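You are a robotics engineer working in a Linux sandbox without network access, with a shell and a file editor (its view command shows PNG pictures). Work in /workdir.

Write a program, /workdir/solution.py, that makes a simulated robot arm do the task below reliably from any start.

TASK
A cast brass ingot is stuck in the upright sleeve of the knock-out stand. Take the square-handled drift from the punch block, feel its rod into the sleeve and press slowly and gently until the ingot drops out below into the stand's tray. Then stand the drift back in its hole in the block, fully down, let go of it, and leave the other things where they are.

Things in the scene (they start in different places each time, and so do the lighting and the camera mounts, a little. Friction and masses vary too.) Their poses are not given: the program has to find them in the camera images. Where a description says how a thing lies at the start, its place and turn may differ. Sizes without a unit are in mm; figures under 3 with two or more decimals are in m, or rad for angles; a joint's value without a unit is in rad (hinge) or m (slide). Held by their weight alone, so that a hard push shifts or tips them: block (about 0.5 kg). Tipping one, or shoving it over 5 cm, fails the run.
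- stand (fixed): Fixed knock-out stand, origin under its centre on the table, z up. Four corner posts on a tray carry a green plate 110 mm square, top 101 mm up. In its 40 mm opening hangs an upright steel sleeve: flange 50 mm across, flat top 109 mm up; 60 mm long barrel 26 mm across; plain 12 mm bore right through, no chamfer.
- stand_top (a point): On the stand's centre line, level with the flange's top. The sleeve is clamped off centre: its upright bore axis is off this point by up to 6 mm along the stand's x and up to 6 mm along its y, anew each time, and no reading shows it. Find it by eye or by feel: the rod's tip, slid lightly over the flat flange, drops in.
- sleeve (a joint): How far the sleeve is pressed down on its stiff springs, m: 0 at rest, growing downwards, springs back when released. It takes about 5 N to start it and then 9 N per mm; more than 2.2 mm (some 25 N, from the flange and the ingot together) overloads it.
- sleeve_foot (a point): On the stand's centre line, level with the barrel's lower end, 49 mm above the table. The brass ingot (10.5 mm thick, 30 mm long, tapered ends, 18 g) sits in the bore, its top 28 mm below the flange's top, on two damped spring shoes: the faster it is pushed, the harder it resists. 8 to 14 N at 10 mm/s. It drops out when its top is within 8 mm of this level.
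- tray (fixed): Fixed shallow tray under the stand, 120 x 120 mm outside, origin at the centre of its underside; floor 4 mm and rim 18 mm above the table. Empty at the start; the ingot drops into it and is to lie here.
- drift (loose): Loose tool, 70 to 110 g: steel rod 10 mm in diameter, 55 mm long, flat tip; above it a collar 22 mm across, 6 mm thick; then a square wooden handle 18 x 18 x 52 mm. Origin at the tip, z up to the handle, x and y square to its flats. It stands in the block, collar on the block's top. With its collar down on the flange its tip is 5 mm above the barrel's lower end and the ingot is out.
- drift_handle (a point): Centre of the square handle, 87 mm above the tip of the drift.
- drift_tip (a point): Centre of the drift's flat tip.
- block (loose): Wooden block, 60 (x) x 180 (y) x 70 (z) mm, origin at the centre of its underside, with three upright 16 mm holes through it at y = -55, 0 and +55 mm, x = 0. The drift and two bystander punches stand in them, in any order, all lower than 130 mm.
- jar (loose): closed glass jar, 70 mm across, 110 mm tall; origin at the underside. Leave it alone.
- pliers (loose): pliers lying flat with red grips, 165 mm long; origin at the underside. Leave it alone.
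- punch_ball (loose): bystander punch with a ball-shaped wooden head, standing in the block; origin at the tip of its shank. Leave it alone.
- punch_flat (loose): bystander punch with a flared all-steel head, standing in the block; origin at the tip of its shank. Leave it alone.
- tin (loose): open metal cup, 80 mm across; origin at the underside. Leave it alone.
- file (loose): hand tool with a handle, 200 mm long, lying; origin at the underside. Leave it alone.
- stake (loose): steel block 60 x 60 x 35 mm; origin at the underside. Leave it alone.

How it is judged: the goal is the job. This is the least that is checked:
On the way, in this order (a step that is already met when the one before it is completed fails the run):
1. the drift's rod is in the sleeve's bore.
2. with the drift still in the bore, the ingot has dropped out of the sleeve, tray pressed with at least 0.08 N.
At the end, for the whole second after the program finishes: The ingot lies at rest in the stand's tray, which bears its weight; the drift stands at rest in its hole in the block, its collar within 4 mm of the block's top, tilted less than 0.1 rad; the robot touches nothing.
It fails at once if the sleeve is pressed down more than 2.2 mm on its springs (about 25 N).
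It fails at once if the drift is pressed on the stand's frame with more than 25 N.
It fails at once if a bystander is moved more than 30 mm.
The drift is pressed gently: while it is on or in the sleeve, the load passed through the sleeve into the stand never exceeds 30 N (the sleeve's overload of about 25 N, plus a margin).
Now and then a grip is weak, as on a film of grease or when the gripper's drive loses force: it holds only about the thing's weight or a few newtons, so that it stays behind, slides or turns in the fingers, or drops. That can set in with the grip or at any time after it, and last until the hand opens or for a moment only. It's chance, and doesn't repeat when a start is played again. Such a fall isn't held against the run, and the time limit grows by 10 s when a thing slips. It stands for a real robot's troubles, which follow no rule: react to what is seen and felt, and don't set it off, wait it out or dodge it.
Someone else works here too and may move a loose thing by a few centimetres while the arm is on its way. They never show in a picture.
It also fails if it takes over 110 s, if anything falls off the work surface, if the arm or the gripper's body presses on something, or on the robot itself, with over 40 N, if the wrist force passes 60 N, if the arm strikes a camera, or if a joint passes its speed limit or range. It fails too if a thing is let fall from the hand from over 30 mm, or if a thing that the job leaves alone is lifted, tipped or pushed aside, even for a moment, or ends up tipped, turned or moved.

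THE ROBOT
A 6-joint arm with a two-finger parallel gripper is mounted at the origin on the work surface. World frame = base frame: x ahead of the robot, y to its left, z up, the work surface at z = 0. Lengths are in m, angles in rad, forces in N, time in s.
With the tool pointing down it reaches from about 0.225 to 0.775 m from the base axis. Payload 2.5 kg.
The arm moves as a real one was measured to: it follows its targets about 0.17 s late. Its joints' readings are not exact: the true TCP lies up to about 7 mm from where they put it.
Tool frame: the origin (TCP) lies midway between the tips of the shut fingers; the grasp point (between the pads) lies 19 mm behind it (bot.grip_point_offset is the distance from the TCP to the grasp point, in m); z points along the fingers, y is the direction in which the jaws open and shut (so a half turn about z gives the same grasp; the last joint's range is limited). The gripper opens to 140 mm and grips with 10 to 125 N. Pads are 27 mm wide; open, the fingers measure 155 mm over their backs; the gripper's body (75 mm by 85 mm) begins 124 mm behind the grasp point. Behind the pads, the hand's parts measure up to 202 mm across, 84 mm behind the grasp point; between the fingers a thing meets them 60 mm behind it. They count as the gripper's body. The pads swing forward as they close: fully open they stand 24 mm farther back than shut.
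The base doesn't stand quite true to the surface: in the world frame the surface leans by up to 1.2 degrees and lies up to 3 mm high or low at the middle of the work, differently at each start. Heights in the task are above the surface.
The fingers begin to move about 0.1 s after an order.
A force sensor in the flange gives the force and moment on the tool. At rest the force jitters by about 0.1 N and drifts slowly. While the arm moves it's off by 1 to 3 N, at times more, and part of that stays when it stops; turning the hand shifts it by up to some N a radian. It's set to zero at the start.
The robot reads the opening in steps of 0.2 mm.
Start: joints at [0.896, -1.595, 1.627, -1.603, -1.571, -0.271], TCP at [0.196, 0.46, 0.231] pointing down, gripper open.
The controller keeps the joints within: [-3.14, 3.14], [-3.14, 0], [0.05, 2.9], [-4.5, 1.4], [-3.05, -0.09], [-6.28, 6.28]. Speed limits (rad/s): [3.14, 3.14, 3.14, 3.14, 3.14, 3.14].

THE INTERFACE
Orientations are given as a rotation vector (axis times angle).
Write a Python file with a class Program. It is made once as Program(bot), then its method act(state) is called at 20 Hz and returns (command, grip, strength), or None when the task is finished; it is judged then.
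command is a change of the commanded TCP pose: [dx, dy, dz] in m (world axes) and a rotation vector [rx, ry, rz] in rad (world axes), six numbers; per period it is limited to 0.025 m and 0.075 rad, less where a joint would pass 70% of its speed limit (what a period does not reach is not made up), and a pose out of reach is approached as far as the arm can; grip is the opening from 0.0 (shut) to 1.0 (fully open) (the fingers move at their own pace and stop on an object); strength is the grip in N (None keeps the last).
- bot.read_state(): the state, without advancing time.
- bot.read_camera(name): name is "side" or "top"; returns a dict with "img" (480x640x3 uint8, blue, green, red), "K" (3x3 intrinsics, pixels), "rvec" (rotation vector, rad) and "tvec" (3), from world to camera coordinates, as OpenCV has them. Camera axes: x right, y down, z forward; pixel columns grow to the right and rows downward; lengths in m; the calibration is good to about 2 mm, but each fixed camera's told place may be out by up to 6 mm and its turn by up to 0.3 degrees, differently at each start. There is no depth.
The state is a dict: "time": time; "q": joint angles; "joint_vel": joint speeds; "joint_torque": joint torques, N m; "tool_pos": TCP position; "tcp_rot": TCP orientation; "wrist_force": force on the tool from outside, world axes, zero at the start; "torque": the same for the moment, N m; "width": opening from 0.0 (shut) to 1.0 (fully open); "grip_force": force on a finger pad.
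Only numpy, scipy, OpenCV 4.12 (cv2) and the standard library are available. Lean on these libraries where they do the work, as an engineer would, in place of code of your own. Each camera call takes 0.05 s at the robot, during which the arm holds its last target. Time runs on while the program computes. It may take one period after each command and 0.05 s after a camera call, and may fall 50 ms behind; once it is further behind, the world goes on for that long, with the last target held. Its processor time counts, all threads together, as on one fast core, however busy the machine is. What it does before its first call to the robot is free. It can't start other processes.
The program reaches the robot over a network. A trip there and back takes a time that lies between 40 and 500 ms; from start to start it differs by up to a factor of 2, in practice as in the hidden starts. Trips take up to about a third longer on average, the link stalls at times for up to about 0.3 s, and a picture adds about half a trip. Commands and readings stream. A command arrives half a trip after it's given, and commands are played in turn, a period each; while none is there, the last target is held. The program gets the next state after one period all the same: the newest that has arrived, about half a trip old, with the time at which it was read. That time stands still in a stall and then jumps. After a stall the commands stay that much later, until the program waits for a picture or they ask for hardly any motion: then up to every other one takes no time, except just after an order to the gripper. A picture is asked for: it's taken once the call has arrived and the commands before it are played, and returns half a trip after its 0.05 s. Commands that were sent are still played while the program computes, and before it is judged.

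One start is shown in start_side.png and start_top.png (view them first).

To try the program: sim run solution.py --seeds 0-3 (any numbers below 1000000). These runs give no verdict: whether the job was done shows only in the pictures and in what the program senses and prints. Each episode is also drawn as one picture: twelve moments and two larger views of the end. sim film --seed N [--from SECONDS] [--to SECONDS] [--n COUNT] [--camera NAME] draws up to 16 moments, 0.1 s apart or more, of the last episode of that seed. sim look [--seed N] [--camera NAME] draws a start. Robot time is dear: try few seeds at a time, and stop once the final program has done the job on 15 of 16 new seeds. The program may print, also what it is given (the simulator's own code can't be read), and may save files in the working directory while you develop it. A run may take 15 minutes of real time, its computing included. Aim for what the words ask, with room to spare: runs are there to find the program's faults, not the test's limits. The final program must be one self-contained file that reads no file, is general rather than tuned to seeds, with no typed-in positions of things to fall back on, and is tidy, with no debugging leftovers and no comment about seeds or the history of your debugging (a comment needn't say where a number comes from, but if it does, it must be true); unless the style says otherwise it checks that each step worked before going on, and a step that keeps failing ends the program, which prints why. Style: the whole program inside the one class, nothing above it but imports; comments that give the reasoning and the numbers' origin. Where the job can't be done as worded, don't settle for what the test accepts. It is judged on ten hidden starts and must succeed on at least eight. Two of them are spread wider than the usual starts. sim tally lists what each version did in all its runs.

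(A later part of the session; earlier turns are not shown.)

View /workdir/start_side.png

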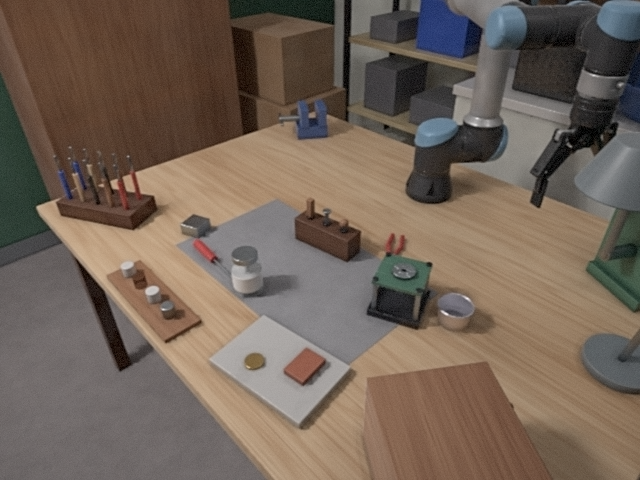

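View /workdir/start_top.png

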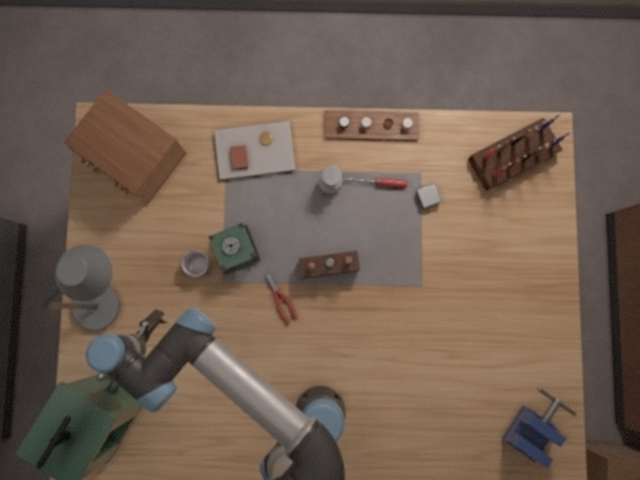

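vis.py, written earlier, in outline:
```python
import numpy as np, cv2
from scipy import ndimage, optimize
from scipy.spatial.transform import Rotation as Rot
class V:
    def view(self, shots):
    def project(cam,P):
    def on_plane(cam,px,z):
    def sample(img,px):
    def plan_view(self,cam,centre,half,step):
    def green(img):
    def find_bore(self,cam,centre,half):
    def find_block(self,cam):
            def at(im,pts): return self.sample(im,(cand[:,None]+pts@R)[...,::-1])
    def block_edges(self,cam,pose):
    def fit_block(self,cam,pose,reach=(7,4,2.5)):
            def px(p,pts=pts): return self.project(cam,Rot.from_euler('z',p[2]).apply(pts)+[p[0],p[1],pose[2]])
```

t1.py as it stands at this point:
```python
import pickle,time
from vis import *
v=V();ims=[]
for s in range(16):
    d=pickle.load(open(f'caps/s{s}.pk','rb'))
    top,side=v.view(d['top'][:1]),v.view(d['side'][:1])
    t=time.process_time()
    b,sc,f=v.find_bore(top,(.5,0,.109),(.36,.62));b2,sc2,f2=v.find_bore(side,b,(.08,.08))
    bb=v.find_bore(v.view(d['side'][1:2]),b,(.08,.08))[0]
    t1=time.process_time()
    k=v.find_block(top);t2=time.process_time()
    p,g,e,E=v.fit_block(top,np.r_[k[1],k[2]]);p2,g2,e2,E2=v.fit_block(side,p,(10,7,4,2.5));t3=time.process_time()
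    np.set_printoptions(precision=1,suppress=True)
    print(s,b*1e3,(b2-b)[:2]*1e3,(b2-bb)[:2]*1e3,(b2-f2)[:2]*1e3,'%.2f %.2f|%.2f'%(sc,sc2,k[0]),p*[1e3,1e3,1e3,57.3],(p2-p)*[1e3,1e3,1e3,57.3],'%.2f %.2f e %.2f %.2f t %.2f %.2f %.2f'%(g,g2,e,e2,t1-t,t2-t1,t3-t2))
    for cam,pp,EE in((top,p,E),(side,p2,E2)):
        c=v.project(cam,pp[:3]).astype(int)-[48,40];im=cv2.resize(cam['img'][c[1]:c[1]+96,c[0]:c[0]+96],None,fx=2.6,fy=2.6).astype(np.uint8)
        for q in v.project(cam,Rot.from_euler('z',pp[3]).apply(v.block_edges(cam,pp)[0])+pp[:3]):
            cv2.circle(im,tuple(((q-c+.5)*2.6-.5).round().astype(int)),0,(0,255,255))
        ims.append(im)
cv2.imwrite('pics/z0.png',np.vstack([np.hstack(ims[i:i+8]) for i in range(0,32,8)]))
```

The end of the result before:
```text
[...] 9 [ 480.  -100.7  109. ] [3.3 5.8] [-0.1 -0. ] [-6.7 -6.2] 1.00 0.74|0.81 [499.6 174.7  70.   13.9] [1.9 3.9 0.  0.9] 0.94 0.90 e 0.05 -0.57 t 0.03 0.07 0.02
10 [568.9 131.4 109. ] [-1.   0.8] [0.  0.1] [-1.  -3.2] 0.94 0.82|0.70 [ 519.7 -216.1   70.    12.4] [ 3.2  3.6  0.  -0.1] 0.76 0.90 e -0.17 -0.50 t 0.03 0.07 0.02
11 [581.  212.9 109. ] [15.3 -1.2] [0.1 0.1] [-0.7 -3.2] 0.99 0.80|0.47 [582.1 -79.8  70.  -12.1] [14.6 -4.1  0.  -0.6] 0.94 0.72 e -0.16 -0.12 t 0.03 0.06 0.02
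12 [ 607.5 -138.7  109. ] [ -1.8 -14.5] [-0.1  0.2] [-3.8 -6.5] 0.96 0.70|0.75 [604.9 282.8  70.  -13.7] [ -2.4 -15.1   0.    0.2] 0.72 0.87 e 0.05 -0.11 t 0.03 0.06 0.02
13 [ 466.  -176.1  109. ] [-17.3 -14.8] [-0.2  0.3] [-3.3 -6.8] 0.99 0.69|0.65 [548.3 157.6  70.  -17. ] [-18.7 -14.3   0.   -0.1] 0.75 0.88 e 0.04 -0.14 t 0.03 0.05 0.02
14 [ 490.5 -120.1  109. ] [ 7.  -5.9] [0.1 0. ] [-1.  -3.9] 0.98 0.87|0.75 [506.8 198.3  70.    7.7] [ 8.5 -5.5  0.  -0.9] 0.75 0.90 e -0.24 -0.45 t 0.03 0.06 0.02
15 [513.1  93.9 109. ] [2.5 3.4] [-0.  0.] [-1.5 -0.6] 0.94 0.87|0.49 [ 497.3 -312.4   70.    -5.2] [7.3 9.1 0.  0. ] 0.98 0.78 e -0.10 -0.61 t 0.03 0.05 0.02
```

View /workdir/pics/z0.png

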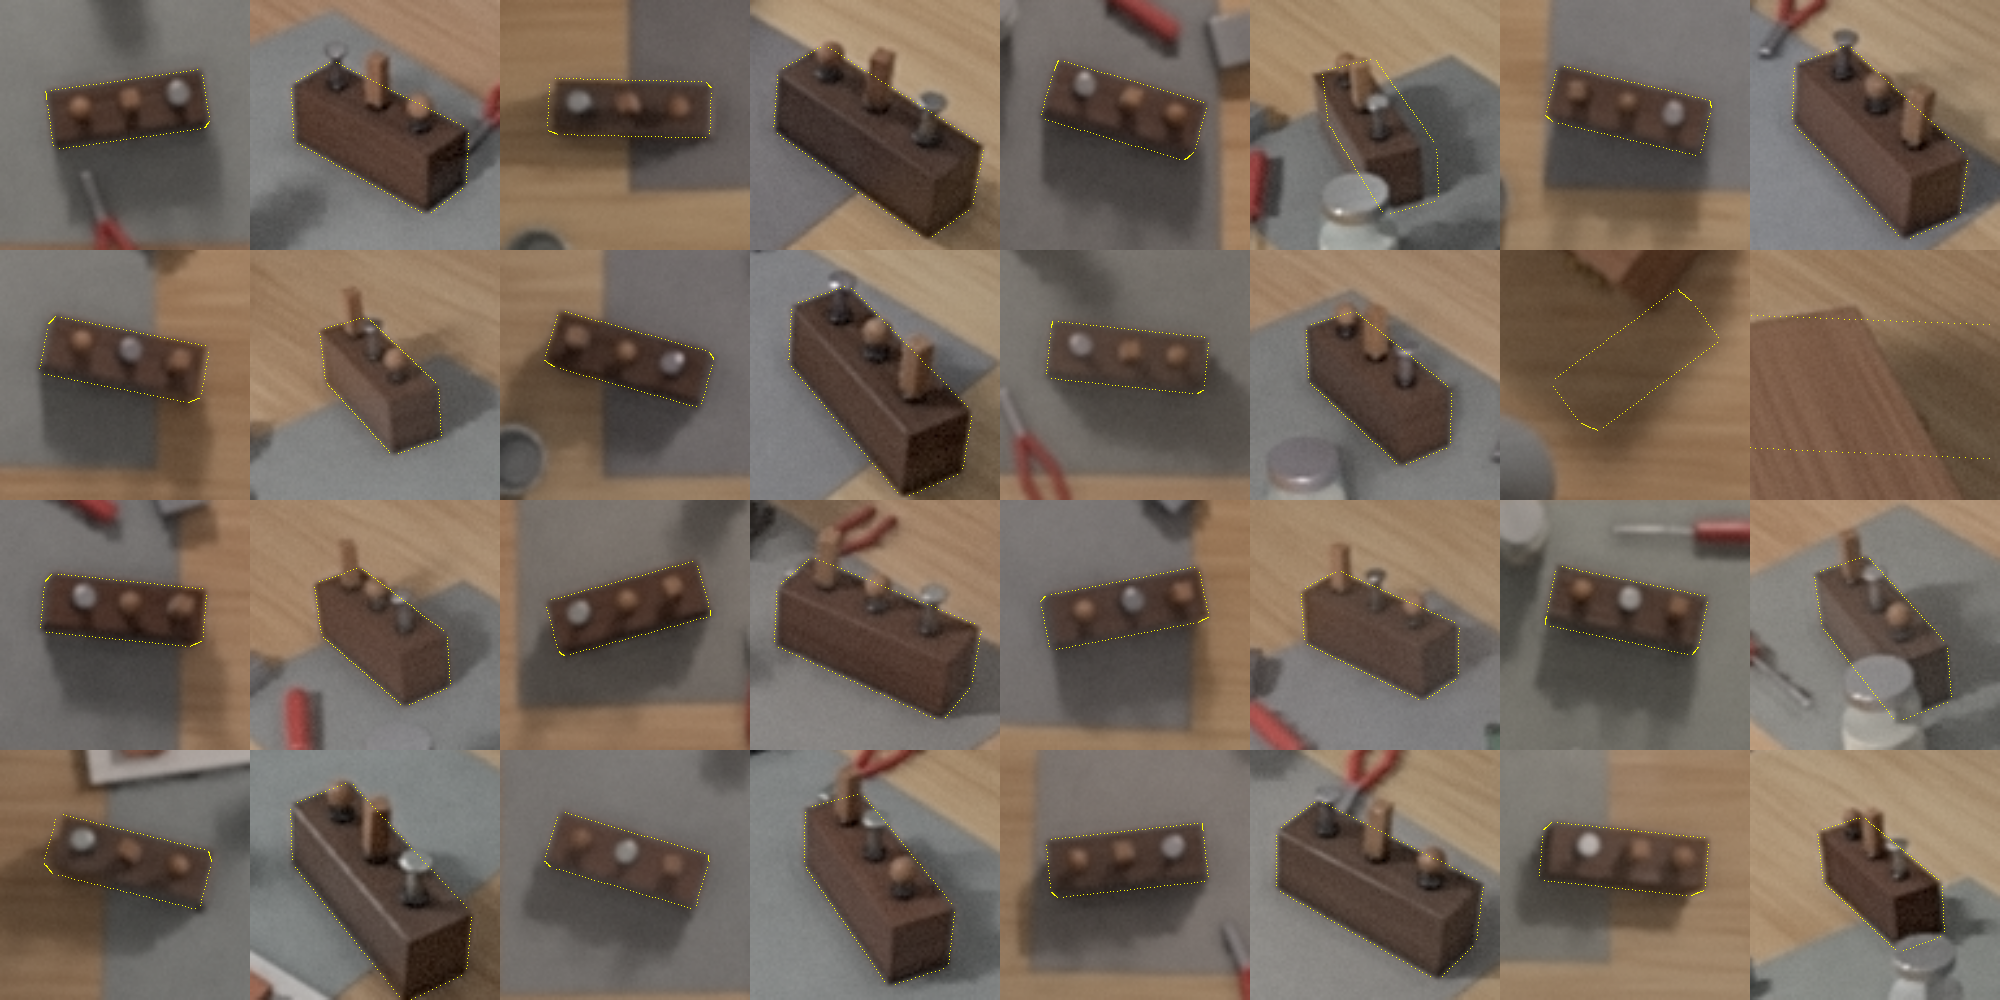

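```bash
cd /workdir; cat vis.py > e1.py; cat >> e1.py <<'E'
import pickle,os,time
class Program(V):
    def __init__(s,bot):
        s.bot=bot;s.g=s.run();s.grip=1.;s.log=[];s.pics=[]
    def act(s,st):
        s.st=st
        if not s.log:s.p=st['tool_pos'].copy();s.R=Rot.from_rotvec(st['tcp_rot'])
        s.log.append((st,s.p.copy()))
        try:c=next(s.g)
        except StopIteration:
            pickle.dump((s.log,s.pics),open('caps/last.pk','wb'));return None
        return c,s.grip,40
    def move(s,p,R=None,v=.35,settle=10):
        R=s.R if R is None else R
        d=np.array(p)-s.p;w=(R*s.R.inv()).as_rotvec()
        n=int(max(np.linalg.norm(d)/v,np.linalg.norm(w)/.9,.3)*1.57*20)+1
        for f in np.diff(.5-.5*np.cos(np.linspace(0,np.pi,n+1))):
            s.p=s.p+d*f;yield np.r_[d*f,w*f]
        s.R=R
        for i in range(settle):yield np.zeros(6)
    def snap(s):
        a=[s.bot.read_camera(n) for n in('side','top')];s.pics.append((a,s.bot.read_state(),s.p.copy()))
    def run(s):
        s.snap()
        top=s.view([s.pics[0][0][1]]);k=s.find_block(top);p=s.fit_block(top,np.r_[k[1],k[2]])[0]
        down=lambda a:Rot.from_euler('z',a)*Rot.from_euler('x',np.pi)
        s.grip=.33
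        yield from s.move([p[0],p[1],.23],down(np.pi/2+p[3]),settle=0)
        yield from s.move([p[0],p[1],.165]);s.snap()
        s.grip=0
        yield from s.move(s.p,settle=15);s.snap()
        yield from s.move(s.p,down(np.pi/4));s.snap()
        yield from s.move(s.p,Rot.from_euler('y',-.6)*down(np.pi/2));s.snap()
        yield from s.move(s.p,Rot.from_euler('y',-.6)*down(0));s.snap()
        s.grip=.33
        yield from s.move(s.p,settle=15);s.snap()
E
sim run e1.py --seeds 0; cp caps/last.pk caps/e1_0.pk; sim run e1.py --seeds 1; cp caps/last.pk caps/e1_1.pk
cat > t2.py <<'E'
import pickle,sys
from vis import *
v=V();np.set_printoptions(precision=4,suppress=True)
for sd in(0,1):
  log,pics=pickle.load(open(f'caps/e1_{sd}.pk','rb'))
  rows=[[],[]]
  for a,st,p in pics[1:]:
    print(st['time'],st['tool_pos']-p,st['width'],st['wrist_force'],st['q'])
    for n in(0,1):
        cam=v.view([a[n]]);q=v.project(cam,st['tool_pos']);c=q.astype(int)-[55,(85,40)[n]]
        im=cv2.resize(cam['img'][c[1]:c[1]+110,c[0]:c[0]+110],None,fx=3,fy=3,interpolation=cv2.INTER_CUBIC);im=np.uint8(np.clip(im*1.4,0,255))
        cv2.circle(im,tuple(((q-c+.5)*3-.5).round().astype(int)),1,(0,255,255));rows[n].append(im)
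  cv2.imwrite(f'pics/z{sd}.png',np.vstack([np.hstack(r) for r in rows]))
E
python3 t2.py; python3 -c "
import cv2,numpy as np
cv2.imwrite('/workdir/pics/z0.png',np.vstack([cv2.imread('/workdir/pics/z%d.png'%i) for i in(0,1)]))"
```

View /workdir/pics/z0.png

```text
seed 0: ran (19.92 s, 0.12 s of it while the program computed)
  peaks (forces smoothed over 0.04 s; joint_speed as a share of its limit): {'wrist_N': 1.09, 'joint_speed': 0.35}
seed 0 drawn, picture: /workdir/pics/film_19_0.png
1 run
seed 1: ran (18.8 s, 0.11 s of it while the program computed)
  peaks (forces smoothed over 0.04 s; joint_speed as a share of its limit): {'wrist_N': 1.13, 'joint_speed': 0.32}
seed 1 drawn, picture: /workdir/pics/film_20_1.png
1 run
5.05 [0. 0. 0.] 0.3297857142857143 [-3.6375 -0.2697  0.3012] [-0.3135 -1.4804  1.6791 -1.7695 -1.5708 -2.019 ]
6.95 [0. 0. 0.] 0.0 [-3.4543 -0.1331  0.3586] [-0.3135 -1.4804  1.6791 -1.7695 -1.5708 -2.019 ]
9.7833 [0. 0. 0.] 0.0 [ 1.8117 -1.0048  0.1469] [-0.3135 -1.4804  1.6792 -1.7696 -1.5708 -1.0989]
12.6833 [ 0. -0.  0.] 0.0 [-1.438   0.1864 -0.806 ] [-0.4954 -1.852   2.3121 -2.5727 -1.2991 -1.9902]
16.5833 [-0.  0. -0.] 0.0 [ 4.2416 -4.1651  3.5619] [-0.4953 -1.852   2.3121 -2.5728 -1.2991 -0.4194]
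18.525 [0. 0. 0.] 0.3297857142857143 [ 4.1606 -4.3043  3.5893] [-0.4953 -1.852   2.3121 -2.5728 -1.2991 -0.4194]
3.85 [ 0. -0.  0.] 0.3297857142857143 [1.1653 1.4804 0.3063] [ 0.3479 -1.4245  1.616  -1.7623 -1.5708 -1.1769]
5.8417 [-0. -0. -0.] 0.0 [1.3879 1.0687 0.23  ] [ 0.3479 -1.4245  1.616  -1.7623 -1.5708 -1.1769]
8.425 [-0. -0. -0.] 0.0 [-1.3428 -0.8152  0.2691] [ 0.3479 -1.4245  1.616  -1.7622 -1.5708 -0.4375]
11.4 [-0. -0. -0.] 0.0 [-0.6615  1.5316  1.7632] [ 0.5221 -1.656   2.1582 -2.6081 -1.8563 -1.1274]
15.425 [ 0. -0. -0.] 0.0 [-5.2797 -0.0545 -1.5732] [ 0.5221 -1.656   2.1581 -2.6081 -1.8563  0.4434]
17.4 [ 0. -0.  0.] 0.3297857142857143 [-5.5817  0.0287 -1.3718] [ 0.5221 -1.656   2.1581 -2.6081 -1.8563  0.4434]
```

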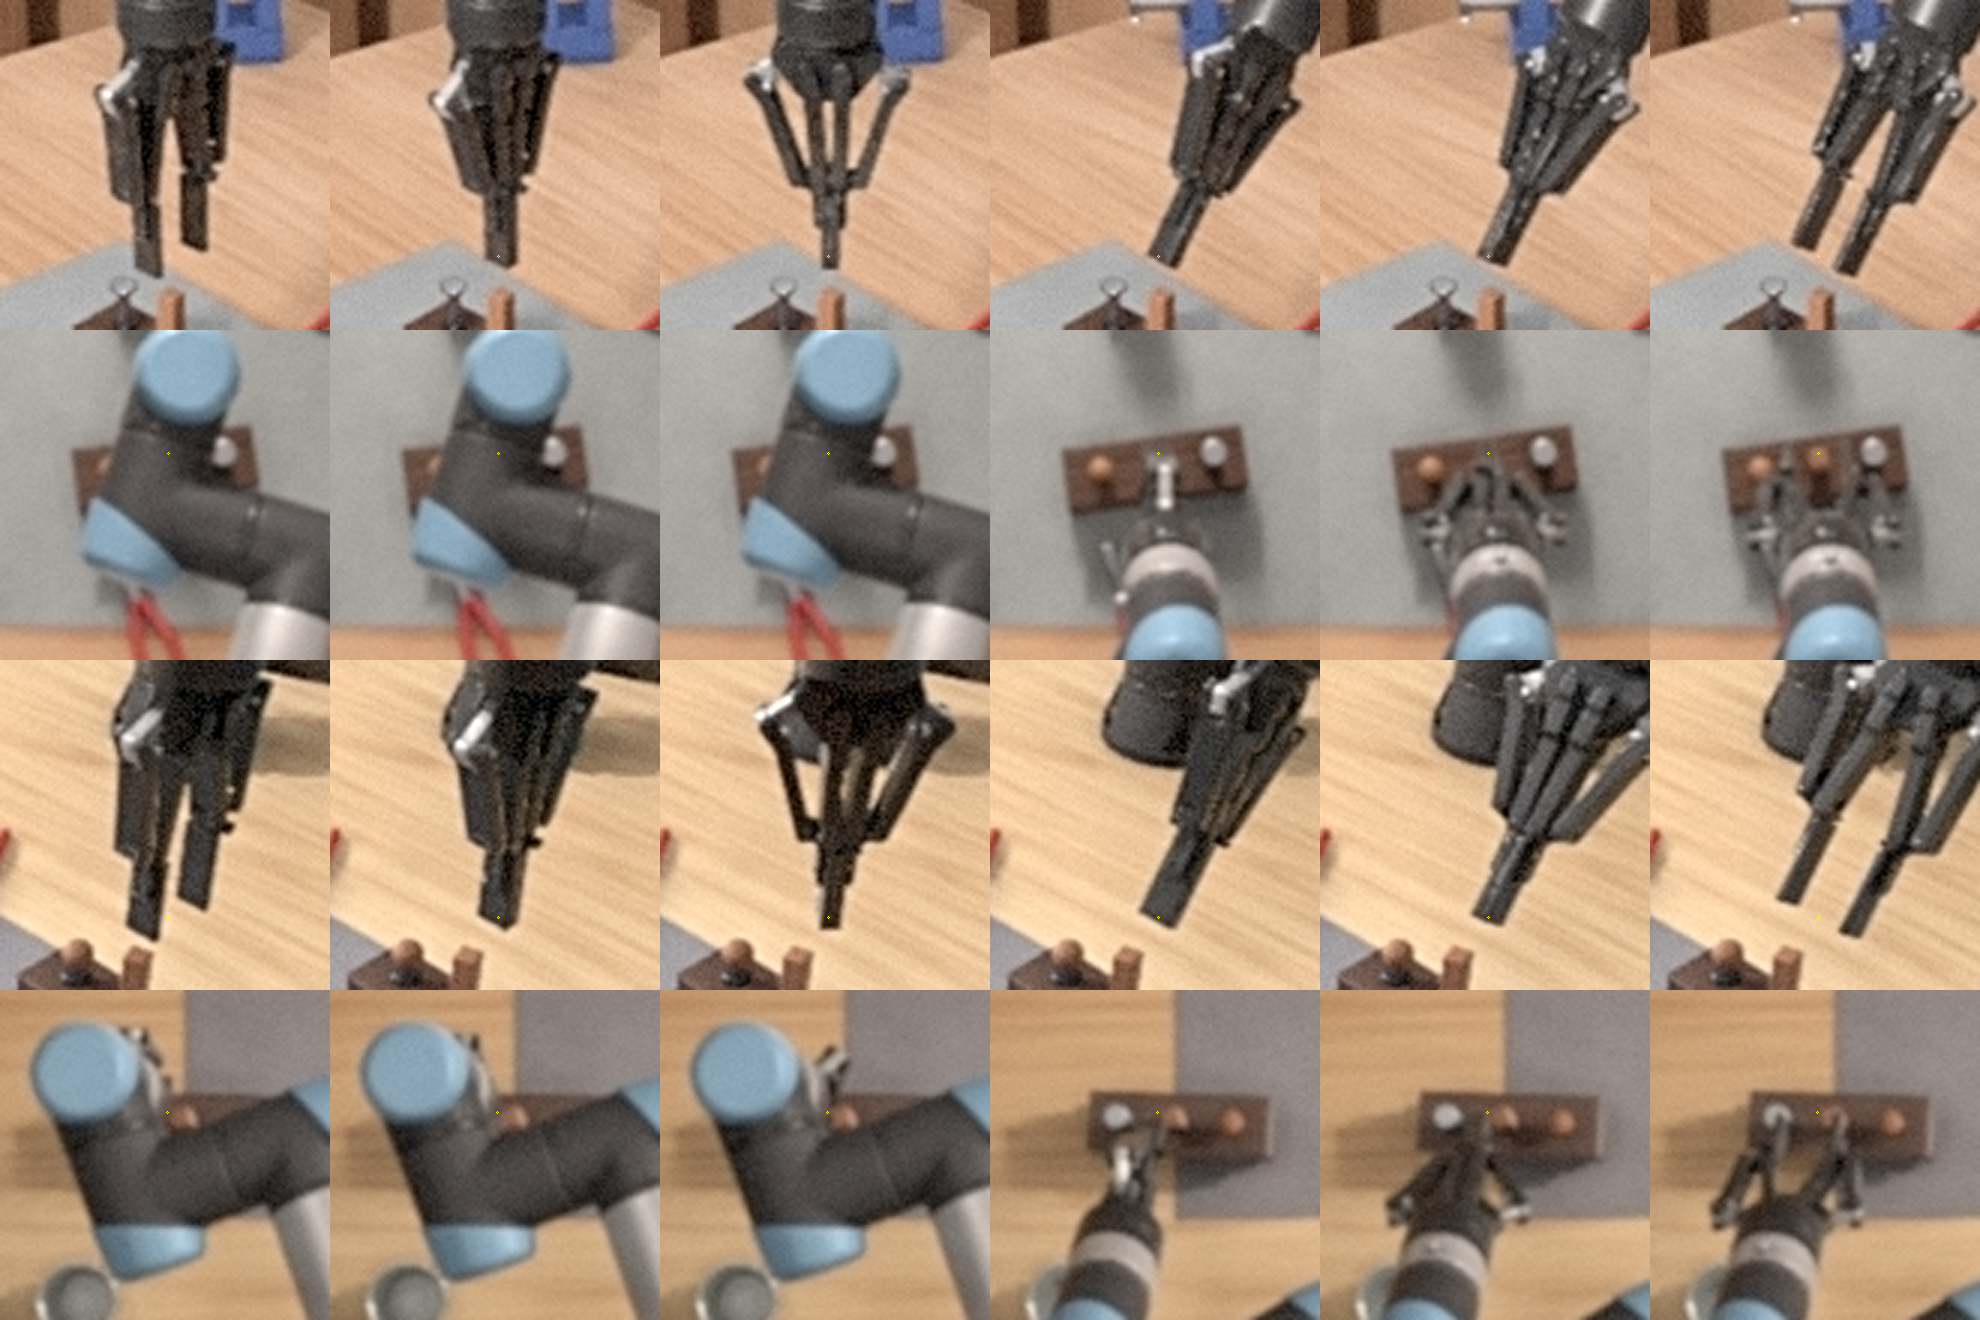

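```bash
cd /workdir; cat > vis.py <<'E'
import itertools
import numpy as np, cv2
from scipy import ndimage, optimize
from scipy.spatial.transform import Rotation as Rot
class V:
    def view(self, shots):
        c=shots[0]
        R=cv2.Rodrigues(np.asarray(c['rvec'],float))[0]
        img=np.mean([s['img'] for s in shots],0,dtype=np.float32)
        return dict(img=img,K=np.asarray(c['K'],float),R=R,C=-R.T@np.ravel(c['tvec']))
    @staticmethod
    def project(cam,P):
        q=(np.asarray(P)-cam['C'])@cam['R'].T@cam['K'].T
        return q[...,:2]/q[...,2:]
    @staticmethod
    def on_plane(cam,px,z):
        d=cam['R'].T@np.linalg.solve(cam['K'],[px[0],px[1],1.])
        return cam['C']+d*(z-cam['C'][2])/d[2]
    @staticmethod
    def sample(img,px):
        flat=np.asarray(px,np.float32).reshape(-1,px.shape[-2],2)
        out=cv2.remap(img,flat,None,cv2.INTER_LINEAR,borderMode=cv2.BORDER_REPLICATE)
        return out.reshape(px.shape[:-1]+img.shape[2:])
    def plan_view(self,cam,centre,half,step):
        x=centre[0]+np.arange(-half[0],half[0]+step/2,step);y=centre[1]+np.arange(-half[1],half[1]+step/2,step)
        P=np.stack(np.meshgrid(x,y,[centre[2]],indexing='ij'),-1)[:,:,0]
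        return self.sample(cam['img'],self.project(cam,P)),P
    def find_bore(self,cam,centre,half):
        img,P=self.plan_view(cam,centre,half,.002)
        g=np.clip((img[...,1]-np.maximum(img[...,0],img[...,2]))/(img.mean(-1)+10),0,.15)/.15
        r=np.hypot(*np.mgrid[-23:24,-23:24])*.002
        disc,ring=r<.021,(r>.031)&(r<.046)
        score=cv2.filter2D(g,-1,ring/ring.sum()-disc/disc.sum())
        i=np.unravel_index(score.argmax(),score.shape)
        img,Q=self.plan_view(cam,P[i],(.025,.025),.0005)
        lum=img.mean(-1)
        spot=cv2.GaussianBlur(np.minimum(lum,np.median(lum)),(0,0),6)
        inner=np.linalg.norm(Q-P[i],axis=-1)<.013
        c=Q[inner][spot[inner].argmin()]
        for _ in range(5):
            d=np.linalg.norm(Q-c,axis=-1)
            base=np.percentile(lum[(d>.009)&(d<.014)],30)
            w=np.clip(base-lum-.15*(base-lum[d<.004].min()),1e-6,None)*(d<.009)
            c=(Q*w[...,None]).sum((0,1))/w.sum()
        return c,score[i]
    @staticmethod
    def box(x,y,z): return np.array(list(itertools.product(x,y,z)))
    @staticmethod
    def lathe(profile):
        a=np.linspace(0,2*np.pi,20,endpoint=False)
        return np.vstack([np.c_[r*np.cos(a),r*np.sin(a),np.full(20,z)] for r,z in profile])
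    def hull(self,cam,solid):
        return cv2.convexHull(np.float32(self.project(cam,solid)))[:,0]
    def outline(self,cam,solids,hiders=(),step=1.):
        hulls=[self.hull(cam,s) for s in list(solids)+list(hiders)]
        pts,nrm=[],[]
        for i,h in enumerate(hulls[:len(solids)]):
            side=np.roll(h,-1,0)-h;length=np.linalg.norm(side,axis=1);run=np.r_[0,np.cumsum(length)]
            s=np.arange(step/2,run[-1],step);k=np.searchsorted(run,s)-1
            t=side[k]/length[k,None];p=h[k]+t*(s-run[k])[:,None];n=np.c_[t[:,1],-t[:,0]]
            n*=np.sign(((p-h.mean(0))*n).sum(1))[:,None]
            keep=[all(cv2.pointPolygonTest(o,(float(x),float(y)),True)<-1. for j,o in enumerate(hulls) if j!=i) for x,y in p]
            pts.append(p[keep]);nrm.append(n[keep])
        return np.vstack(pts),np.vstack(nrm)
    @staticmethod
    def tones(img):
        b,g,r=cv2.split(cv2.GaussianBlur(img,(0,0),.6));lum=(b+g+r)/3+15
        return cv2.merge([np.log(lum),2*(r-g)/lum,2*(g-b)/lum])
    def scan(self,tone,pts,nrm,reach,darker=True):
        """best whole-pixel shift of an outline"""
        grid=np.mgrid[-reach:reach+1,-reach:reach+1].reshape(2,-1).T
        at=grid[:,None]+pts
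        step=self.sample(tone,at+1.3*nrm)-self.sample(tone,at-1.3*nrm)
        gain=np.sqrt(np.einsum('ijk,ijk->ij',step,step))
        if darker: gain*=step[...,0]>-.05
        score=np.minimum(gain,.4).mean(1)/.4
        return grid[score.argmax()].astype(float),score.max()
    def edges(self,cam,pts,nrm,reach,darker=True):
        s=np.arange(-reach-1,reach+1.01,.25)
        prof=ndimage.gaussian_filter1d(self.sample(cam['img'],pts[:,None]+s[:,None]*nrm[:,None]),1.,axis=0)
        step=prof[:,8:]-prof[:,:-8];s=s[4:-4]
        mag=np.linalg.norm(step,axis=-1)
        if darker: mag*=step.mean(-1)>-3
        w=np.minimum(mag.max(1)/(prof.mean((1,2))+15)/.5,1)
        mag=mag*(abs(s-s[mag.argmax(1),None])<1.3)
        mag=np.clip(mag-.6*mag.max(1,keepdims=True),0,None)+1e-9
        return (mag*s).sum(1)/mag.sum(1),w
    def snap_to(self,cam,pts,nrm,slopes,darker=True,prior=None):
        """slopes: N x 2 x M pixel motion per parameter"""
        J=np.c_[np.einsum('ni,nim->nm',nrm,slopes),np.ones(len(pts))]
        x=np.zeros(J.shape[1]);pr=np.r_[np.full(len(x)-1,1e-3) if prior is None else prior,1.]
        for reach in(2.5,2,1.5):
            d,w=self.edges(cam,pts+slopes@x[:-1],nrm,reach,darker);d=d+J[:,:-1]@x[:-1]
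            x=optimize.least_squares(lambda x:np.r_[w*(J@x-d),pr*x],x,lambda x:np.vstack([w[:,None]*J,np.diag(pr)]),loss='cauchy',f_scale=.3,x_scale='jac',max_nfev=10).x
        return x,np.mean((abs(J@x-d)<.7)&(w>.2))
    def guess_blocks(self,cam):
        img,P=self.plan_view(cam,(.5,0,.07),(.40,.70),.003)
        img=cv2.GaussianBlur(img,(0,0),.7)
        L=np.log(img.mean(-1)+5)
        red=(img[...,2]-img[...,1])/(img.mean(-1)+10)
        dark=(L<np.median(L)-.15)&(red>.06)
        cand=np.argwhere(cv2.blur(np.float32(dark),(17,17))[::2,::2]>.4)*2.
        cand=cand[np.hypot(*P[tuple(cand.astype(int).T)][:,:2].T)<.8]
        head=cv2.dilate(L,np.ones((5,5),np.uint8))
        face=np.array([(x,y) for x in(-.021,.021) for y in(-.078,-.055,-.028,0,.028,.055,.078)]+[(0,y) for y in(-.08,-.028,.028,.08)])
        rim=np.array([(x,y) for x in(-.04,.04) for y in(-.075,-.045,-.015,.015,.045,.075)]+[(x,y) for y in(-.1,.1) for x in(-.02,0,.02)])
        holes=np.array([(0,-.055),(0,0),(0,.055)])
        yaws=np.radians(np.arange(-90,90,5));score=[]
        for yaw in yaws:
            R=np.array([[np.cos(yaw),np.sin(yaw)],[-np.sin(yaw),np.cos(yaw)]])/.003
            def at(im,pts): return self.sample(im,(cand[:,None]+pts@R)[...,::-1])
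            inner=at(L,face);level=np.median(inner,1)
            score.append(2*np.minimum(at(head,holes).min(1)-level,.4)+np.minimum(at(L,rim)-level[:,None],.4).mean(1)-abs(inner-level[:,None]).mean(1)+2*np.minimum(at(red,face),.2).mean(1))
        score=np.array(score);out=[]
        for _ in range(3):
            j,i=np.unravel_index(score.argmax(),score.shape)
            out.append((np.r_[P[tuple(cand[i].astype(int))],yaws[j]],score[j,i]))
            score[:,np.linalg.norm(cand-cand[i],axis=1)<25]=-9
        return out
    def block_outline(self,cam,pose,step):
        R=Rot.from_euler('z',pose[3])
        body=R.apply(self.box((-.03,.03),(-.09,.09),(-.07,0)))+pose[:3]
        heads=[R.apply(self.lathe([(.012,0),(.012,.05)])+[0,y,0])+pose[:3] for y in(-.055,0,.055)]
        return self.outline(cam,[body],heads,step)
    def fit_block(self,cam,pose,reach,turns=(0,)):
        tone=self.tones(cam['img']);best=(-1,)
        for turn in turns:
            p=pose+[0,0,0,turn]
            shift,score=self.scan(tone,*self.block_outline(cam,p,3.),reach)
            if score>best[0]:best=(score,np.r_[self.on_plane(cam,self.project(cam,p[:3])+shift,p[2]),p[3]])
        pose=best[1]
        for _ in range(2):
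            pts,nrm=self.block_outline(cam,pose,1.)
            R=Rot.from_euler('z',pose[3]);corners=R.apply(self.box((-.03,.03),(-.09,.09),(-.07,0)))
            a=self.project(cam,corners+pose[:3])
            moved=[self.project(cam,Rot.from_euler('z',d[2]*1e-3).apply(corners)+pose[:3]+[d[0]*1e-3,d[1]*1e-3,0]) for d in np.eye(3)]
            slopes=(np.stack(moved,-1)-a[...,None])*1e3
            near=1/(np.linalg.norm(pts[:,None]-a,axis=-1)+.5)
            order=cv2.convexHull(np.float32(a),returnPoints=False)[:,0]
            run=np.c_[a[order]];nxt=np.roll(order,-1)
            t=np.clip(np.einsum('nki,ki->nk',pts[:,None]-a[order],a[nxt]-a[order])/((a[nxt]-a[order])**2).sum(1),0,1)
            k=np.linalg.norm(pts[:,None]-a[order]-t[...,None]*(a[nxt]-a[order]),axis=-1).argmin(1);t=t[np.arange(len(k)),k][:,None,None]
            x,good=self.snap_to(cam,pts,nrm,slopes[order[k]]*(1-t)+slopes[nxt[k]]*t)
            pose=pose+[x[0],x[1],0,x[2]]
        return pose,good,best[0],x[3]
    def find_cap(self,cam,P):
        img,Q=self.plan_view(cam,P,(.075,.075),.001)
        blue=(img[...,0]-img[...,2])/(img.mean(-1)+10)
        n,lab=cv2.connectedComponents(np.uint8(blue>.15))
        m=lab==lab[75,75]
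        return Q[m].mean(0),np.sqrt(m.sum()/np.pi)
E
cat > t1.py <<'E'
import pickle,time
from vis import *
v=V();ims=[];el=[];caps=[]
np.set_printoptions(precision=1,suppress=True)
for s in range(16):
    d=pickle.load(open(f'caps/s{s}.pk','rb'))
    top,side=v.view(d['top'][:1]),v.view(d['side'][:1])
    b,sc=v.find_bore(top,(.5,0,.109),(.36,.62));b2,sc2=v.find_bore(side,b,(.08,.08))
    t1=time.process_time()
    k=v.guess_blocks(top);t2=time.process_time()
    p,g,s1,e=v.fit_block(top,k[0][0],4,(-.05,0,.05));p2,g2,s2,e2=v.fit_block(side,p+np.r_[b2-b,0],8);t3=time.process_time()
    print(s,(b2-b)[:2]*1e3,'%.2f %.2f'%(k[0][1],k[1][1]),p*[1e3,1e3,1e3,57.3],(p2-p)*[1e3,1e3,1e3,57.3],'%.2f %.2f|%.2f %.2f e %.2f %.2f t %.2f %.2f'%(g,g2,s1,s2,e,e2,t2-t1,t3-t2))
    c,r=v.find_cap(top,d['st']['tool_pos']+[0,0,.39]);caps.append(np.r_[(c-d['st']['tool_pos'])*1e3,r])
    row=[]
    for y in(-.055,0,.055):
        h=p2[:3]+y*np.array([-np.sin(p2[3]),np.cos(p2[3]),0]);u=np.cross([0,0,1],side['C']-h);u/=np.linalg.norm(u)
        zz,uu=np.mgrid[.08:-.02:-.0005,-.03:.03:.0005]
        im=v.sample(side['img'],v.project(side,h+uu[...,None]*u+zz[...,None]*[0,0,1]))*1.5
        im[::20,::4]=255;im[::4,60]=255;row.append(np.uint8(np.clip(im,0,255)))
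    el.append(np.hstack(row+[np.zeros((200,10,3),np.uint8)]))
print(np.array(caps),np.mean(caps,0),np.std(caps,0))
cv2.imwrite('pics/z0.png',np.vstack([np.hstack(el[i:i+4]) for i in range(0,16,4)]))
E
python3 t1.py
```

View /workdir/pics/z0.png

```text
0 [-9.9 -4.6] 1.34 1.14 [538.6 -33.7  70.    7.7] [-4.6 -1.9 -0.   0.9] 1.00 1.00|0.93 1.00 e -0.13 -0.54 t 0.13 0.04
1 [  6.8 -13.4] 1.34 0.93 [464.8 304.2  70.   -3. ] [ 8.6 -8.5 -0.  -0.6] 0.68 0.99|0.59 1.00 e 0.49 -0.43 t 0.19 0.04
2 [3.2 8.4] 1.21 1.13 [ 590.3 -187.2   70.   -16. ] [ 6.1 14.   0.   1.4] 0.92 0.67|0.66 0.63 e 0.09 -0.77 t 0.15 0.03
3 [1.7 9.7] 1.30 1.09 [469.4 200.2  70.  -11.9] [ 2.9  8.2  0.  -0. ] 0.90 0.95|0.76 0.93 e -0.18 -0.49 t 0.13 0.04
4 [ 0.4 -9.1] 1.25 1.15 [ 503.5 -255.2   70.   -11. ] [  0.2 -13.2   0.   -0.1] 0.80 1.00|0.70 0.77 e 0.20 -0.17 t 0.13 0.03
5 [9.3 7.4] 1.38 1.11 [515.6 271.5  70.  -16.1] [ 0.1 -0.   0.   0.8] 0.95 0.99|0.89 0.96 e 0.08 -0.42 t 0.12 0.04
6 [-0.7  5.5] 1.24 1.02 [515.1 -94.1  70.   -5.7] [-0.6  9.   0.  -0.2] 0.77 1.00|0.52 0.98 e 0.14 -0.27 t 0.16 0.03
7 [-1.2  3.1] 1.15 1.06 [579.2 266.2  70.   11.1] [-7.4 -0.5 -0.   0.4] 0.99 1.00|0.94 0.98 e -0.29 0.03 t 0.11 0.03
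8 [-4.8 -1.3] 1.33 1.15 [ 552.7 -240.5   70.    -4.5] [-6.2 -5.5  0.  -0.1] 1.00 1.00|0.96 0.93 e -0.10 -0.06 t 0.15 0.03
9 [3.3 5.8] 1.31 1.24 [499.5 174.7  70.   14.1] [2.  3.9 0.  0.7] 0.98 1.00|0.95 0.92 e 0.12 -0.60 t 0.16 0.03
10 [-1.   0.8] 1.36 1.09 [ 519.3 -215.9   70.    11.9] [ 3.7  3.5 -0.   0.5] 0.80 1.00|0.72 0.92 e -0.06 -0.58 t 0.12 0.03
11 [15.3 -1.2] 1.15 1.08 [582.1 -79.5  70.  -12.2] [14.4 -4.7 -0.  -0.4] 0.94 0.72|0.78 0.55 e -0.11 -0.21 t 0.08 0.03
12 [ -1.8 -14.5] 1.32 1.17 [604.8 284.   70.  -13.5] [ -2.4 -16.3  -0.    0. ] 0.76 1.00|0.62 0.93 e 0.20 -0.08 t 0.10 0.04
13 [-17.3 -14.8] 1.16 1.13 [246.7 549.   70.   61.2] [-31.4  -2.4  -0.   -2.6] 0.24 0.12|0.29 0.14 e 0.05 0.07 t 0.10 0.03
14 [ 7.  -5.9] 1.29 1.19 [506.1 198.6  70.    7.7] [ 9.1 -5.7  0.  -0.8] 0.78 0.99|0.70 0.95 e -0.04 -0.47 t 0.14 0.04
15 [2.5 3.4] 1.12 1.00 [244.5 546.8  70.   60.8] [-11.4  17.2  -0.   -3.9] 0.26 0.11|0.24 0.12 e -0.60 -0.00 t 0.09 0.03
[[  9.1  -4.5 390.   36.8]
 [ -3.8  -0.3 390.   36.6]
 [  8.6  -5.  390.   36.1]
 [  4.2 -10.4 390.   36.5]
 [  3.5  -4.3 390.   35.9]
 [  4.3  -7.8 390.   36.7]
 [  1.6  -8.4 390.   36.4]
 [  4.  -10.2 390.   36.9]
 [  1.9 -10.4 390.   36.9]
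 [ 11.1  -3.8 390.   35.6]
 [  4.6  -4.4 390.   36.5]
 [ -4.4  -7.8 390.   35.7]
 [  3.   -3.1 390.   37. ]
 [ 11.9  -1.2 390.   36.8]
 [ -1.   -2.4 390.   36.4]
 [  2.2  -3.5 390.   36.2]] [  3.8  -5.5 390.   36.4] [4.5 3.2 0.  0.4]
```

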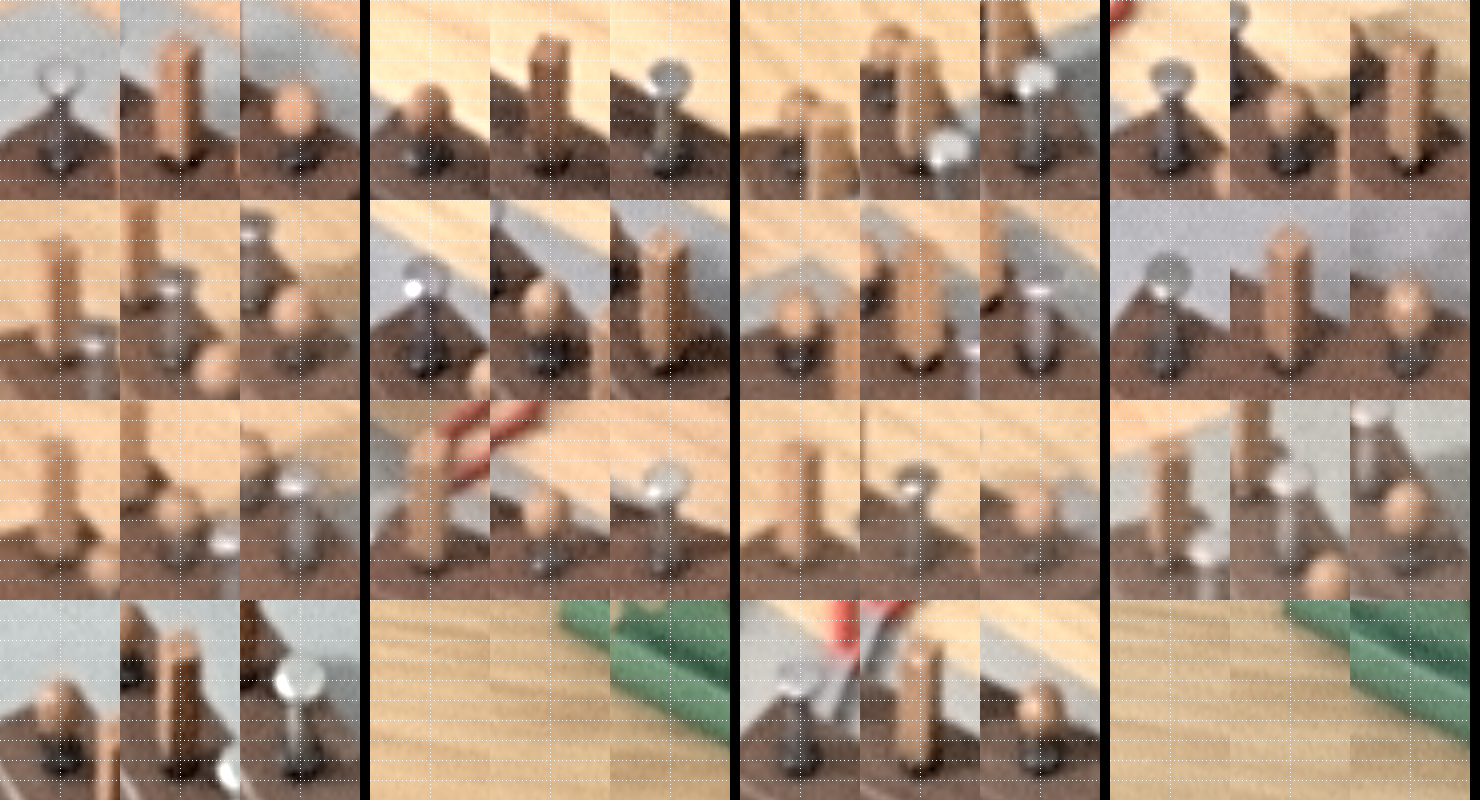

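```bash
cd /workdir; cat > t3.py <<'E'
import pickle,time
from vis import *
v=V();ims=[[],[]]
for s in (4,8,10,0):
    d=pickle.load(open(f'caps/s{s}.pk','rb'))
    top,side=v.view(d['top']),v.view(d['side'])
    b,sc=v.find_bore(top,(.5,0,.109),(.36,.62));b2,sc2=v.find_bore(side,b,(.08,.08))
    k=v.guess_blocks(top)
    p,g,s1,e=v.fit_block(top,k[0][0],4,(-.05,0,.05));p2,g2,s2,e2=v.fit_block(side,p+np.r_[b2-b,0],8)
    for n,(cam,pp) in enumerate(((side,p2),(top,p))):
        c=v.project(cam,pp[:3]).astype(int)-[40,36];im=np.uint8(np.clip(1.5*cv2.resize(cam['img'][c[1]:c[1]+80,c[0]:c[0]+80],None,fx=6,fy=6,interpolation=cv2.INTER_CUBIC),0,255))
        R=Rot.from_euler('z',pp[3])
        P=[v.block_outline(cam,pp,1)[0]]+[v.project(cam,R.apply(v.lathe([(.011,.006),(.009,.058)])+[0,y,0])+pp[:3]) for y in(-.055,0,.055)]+[v.project(cam,R.apply(np.c_[np.full(30,.03),np.linspace(-.09,.09,30),np.zeros(30)])+pp[:3])]
        for q in np.vstack(P):
            cv2.circle(im,tuple(((q-c+.5)*6-.5).round().astype(int)),0,(0,255,255))
        ims[n].append(im)
cv2.imwrite('pics/z0.png',np.vstack([np.hstack(r) for r in ims]))
E
python3 t3.py
```

View /workdir/pics/z0.png

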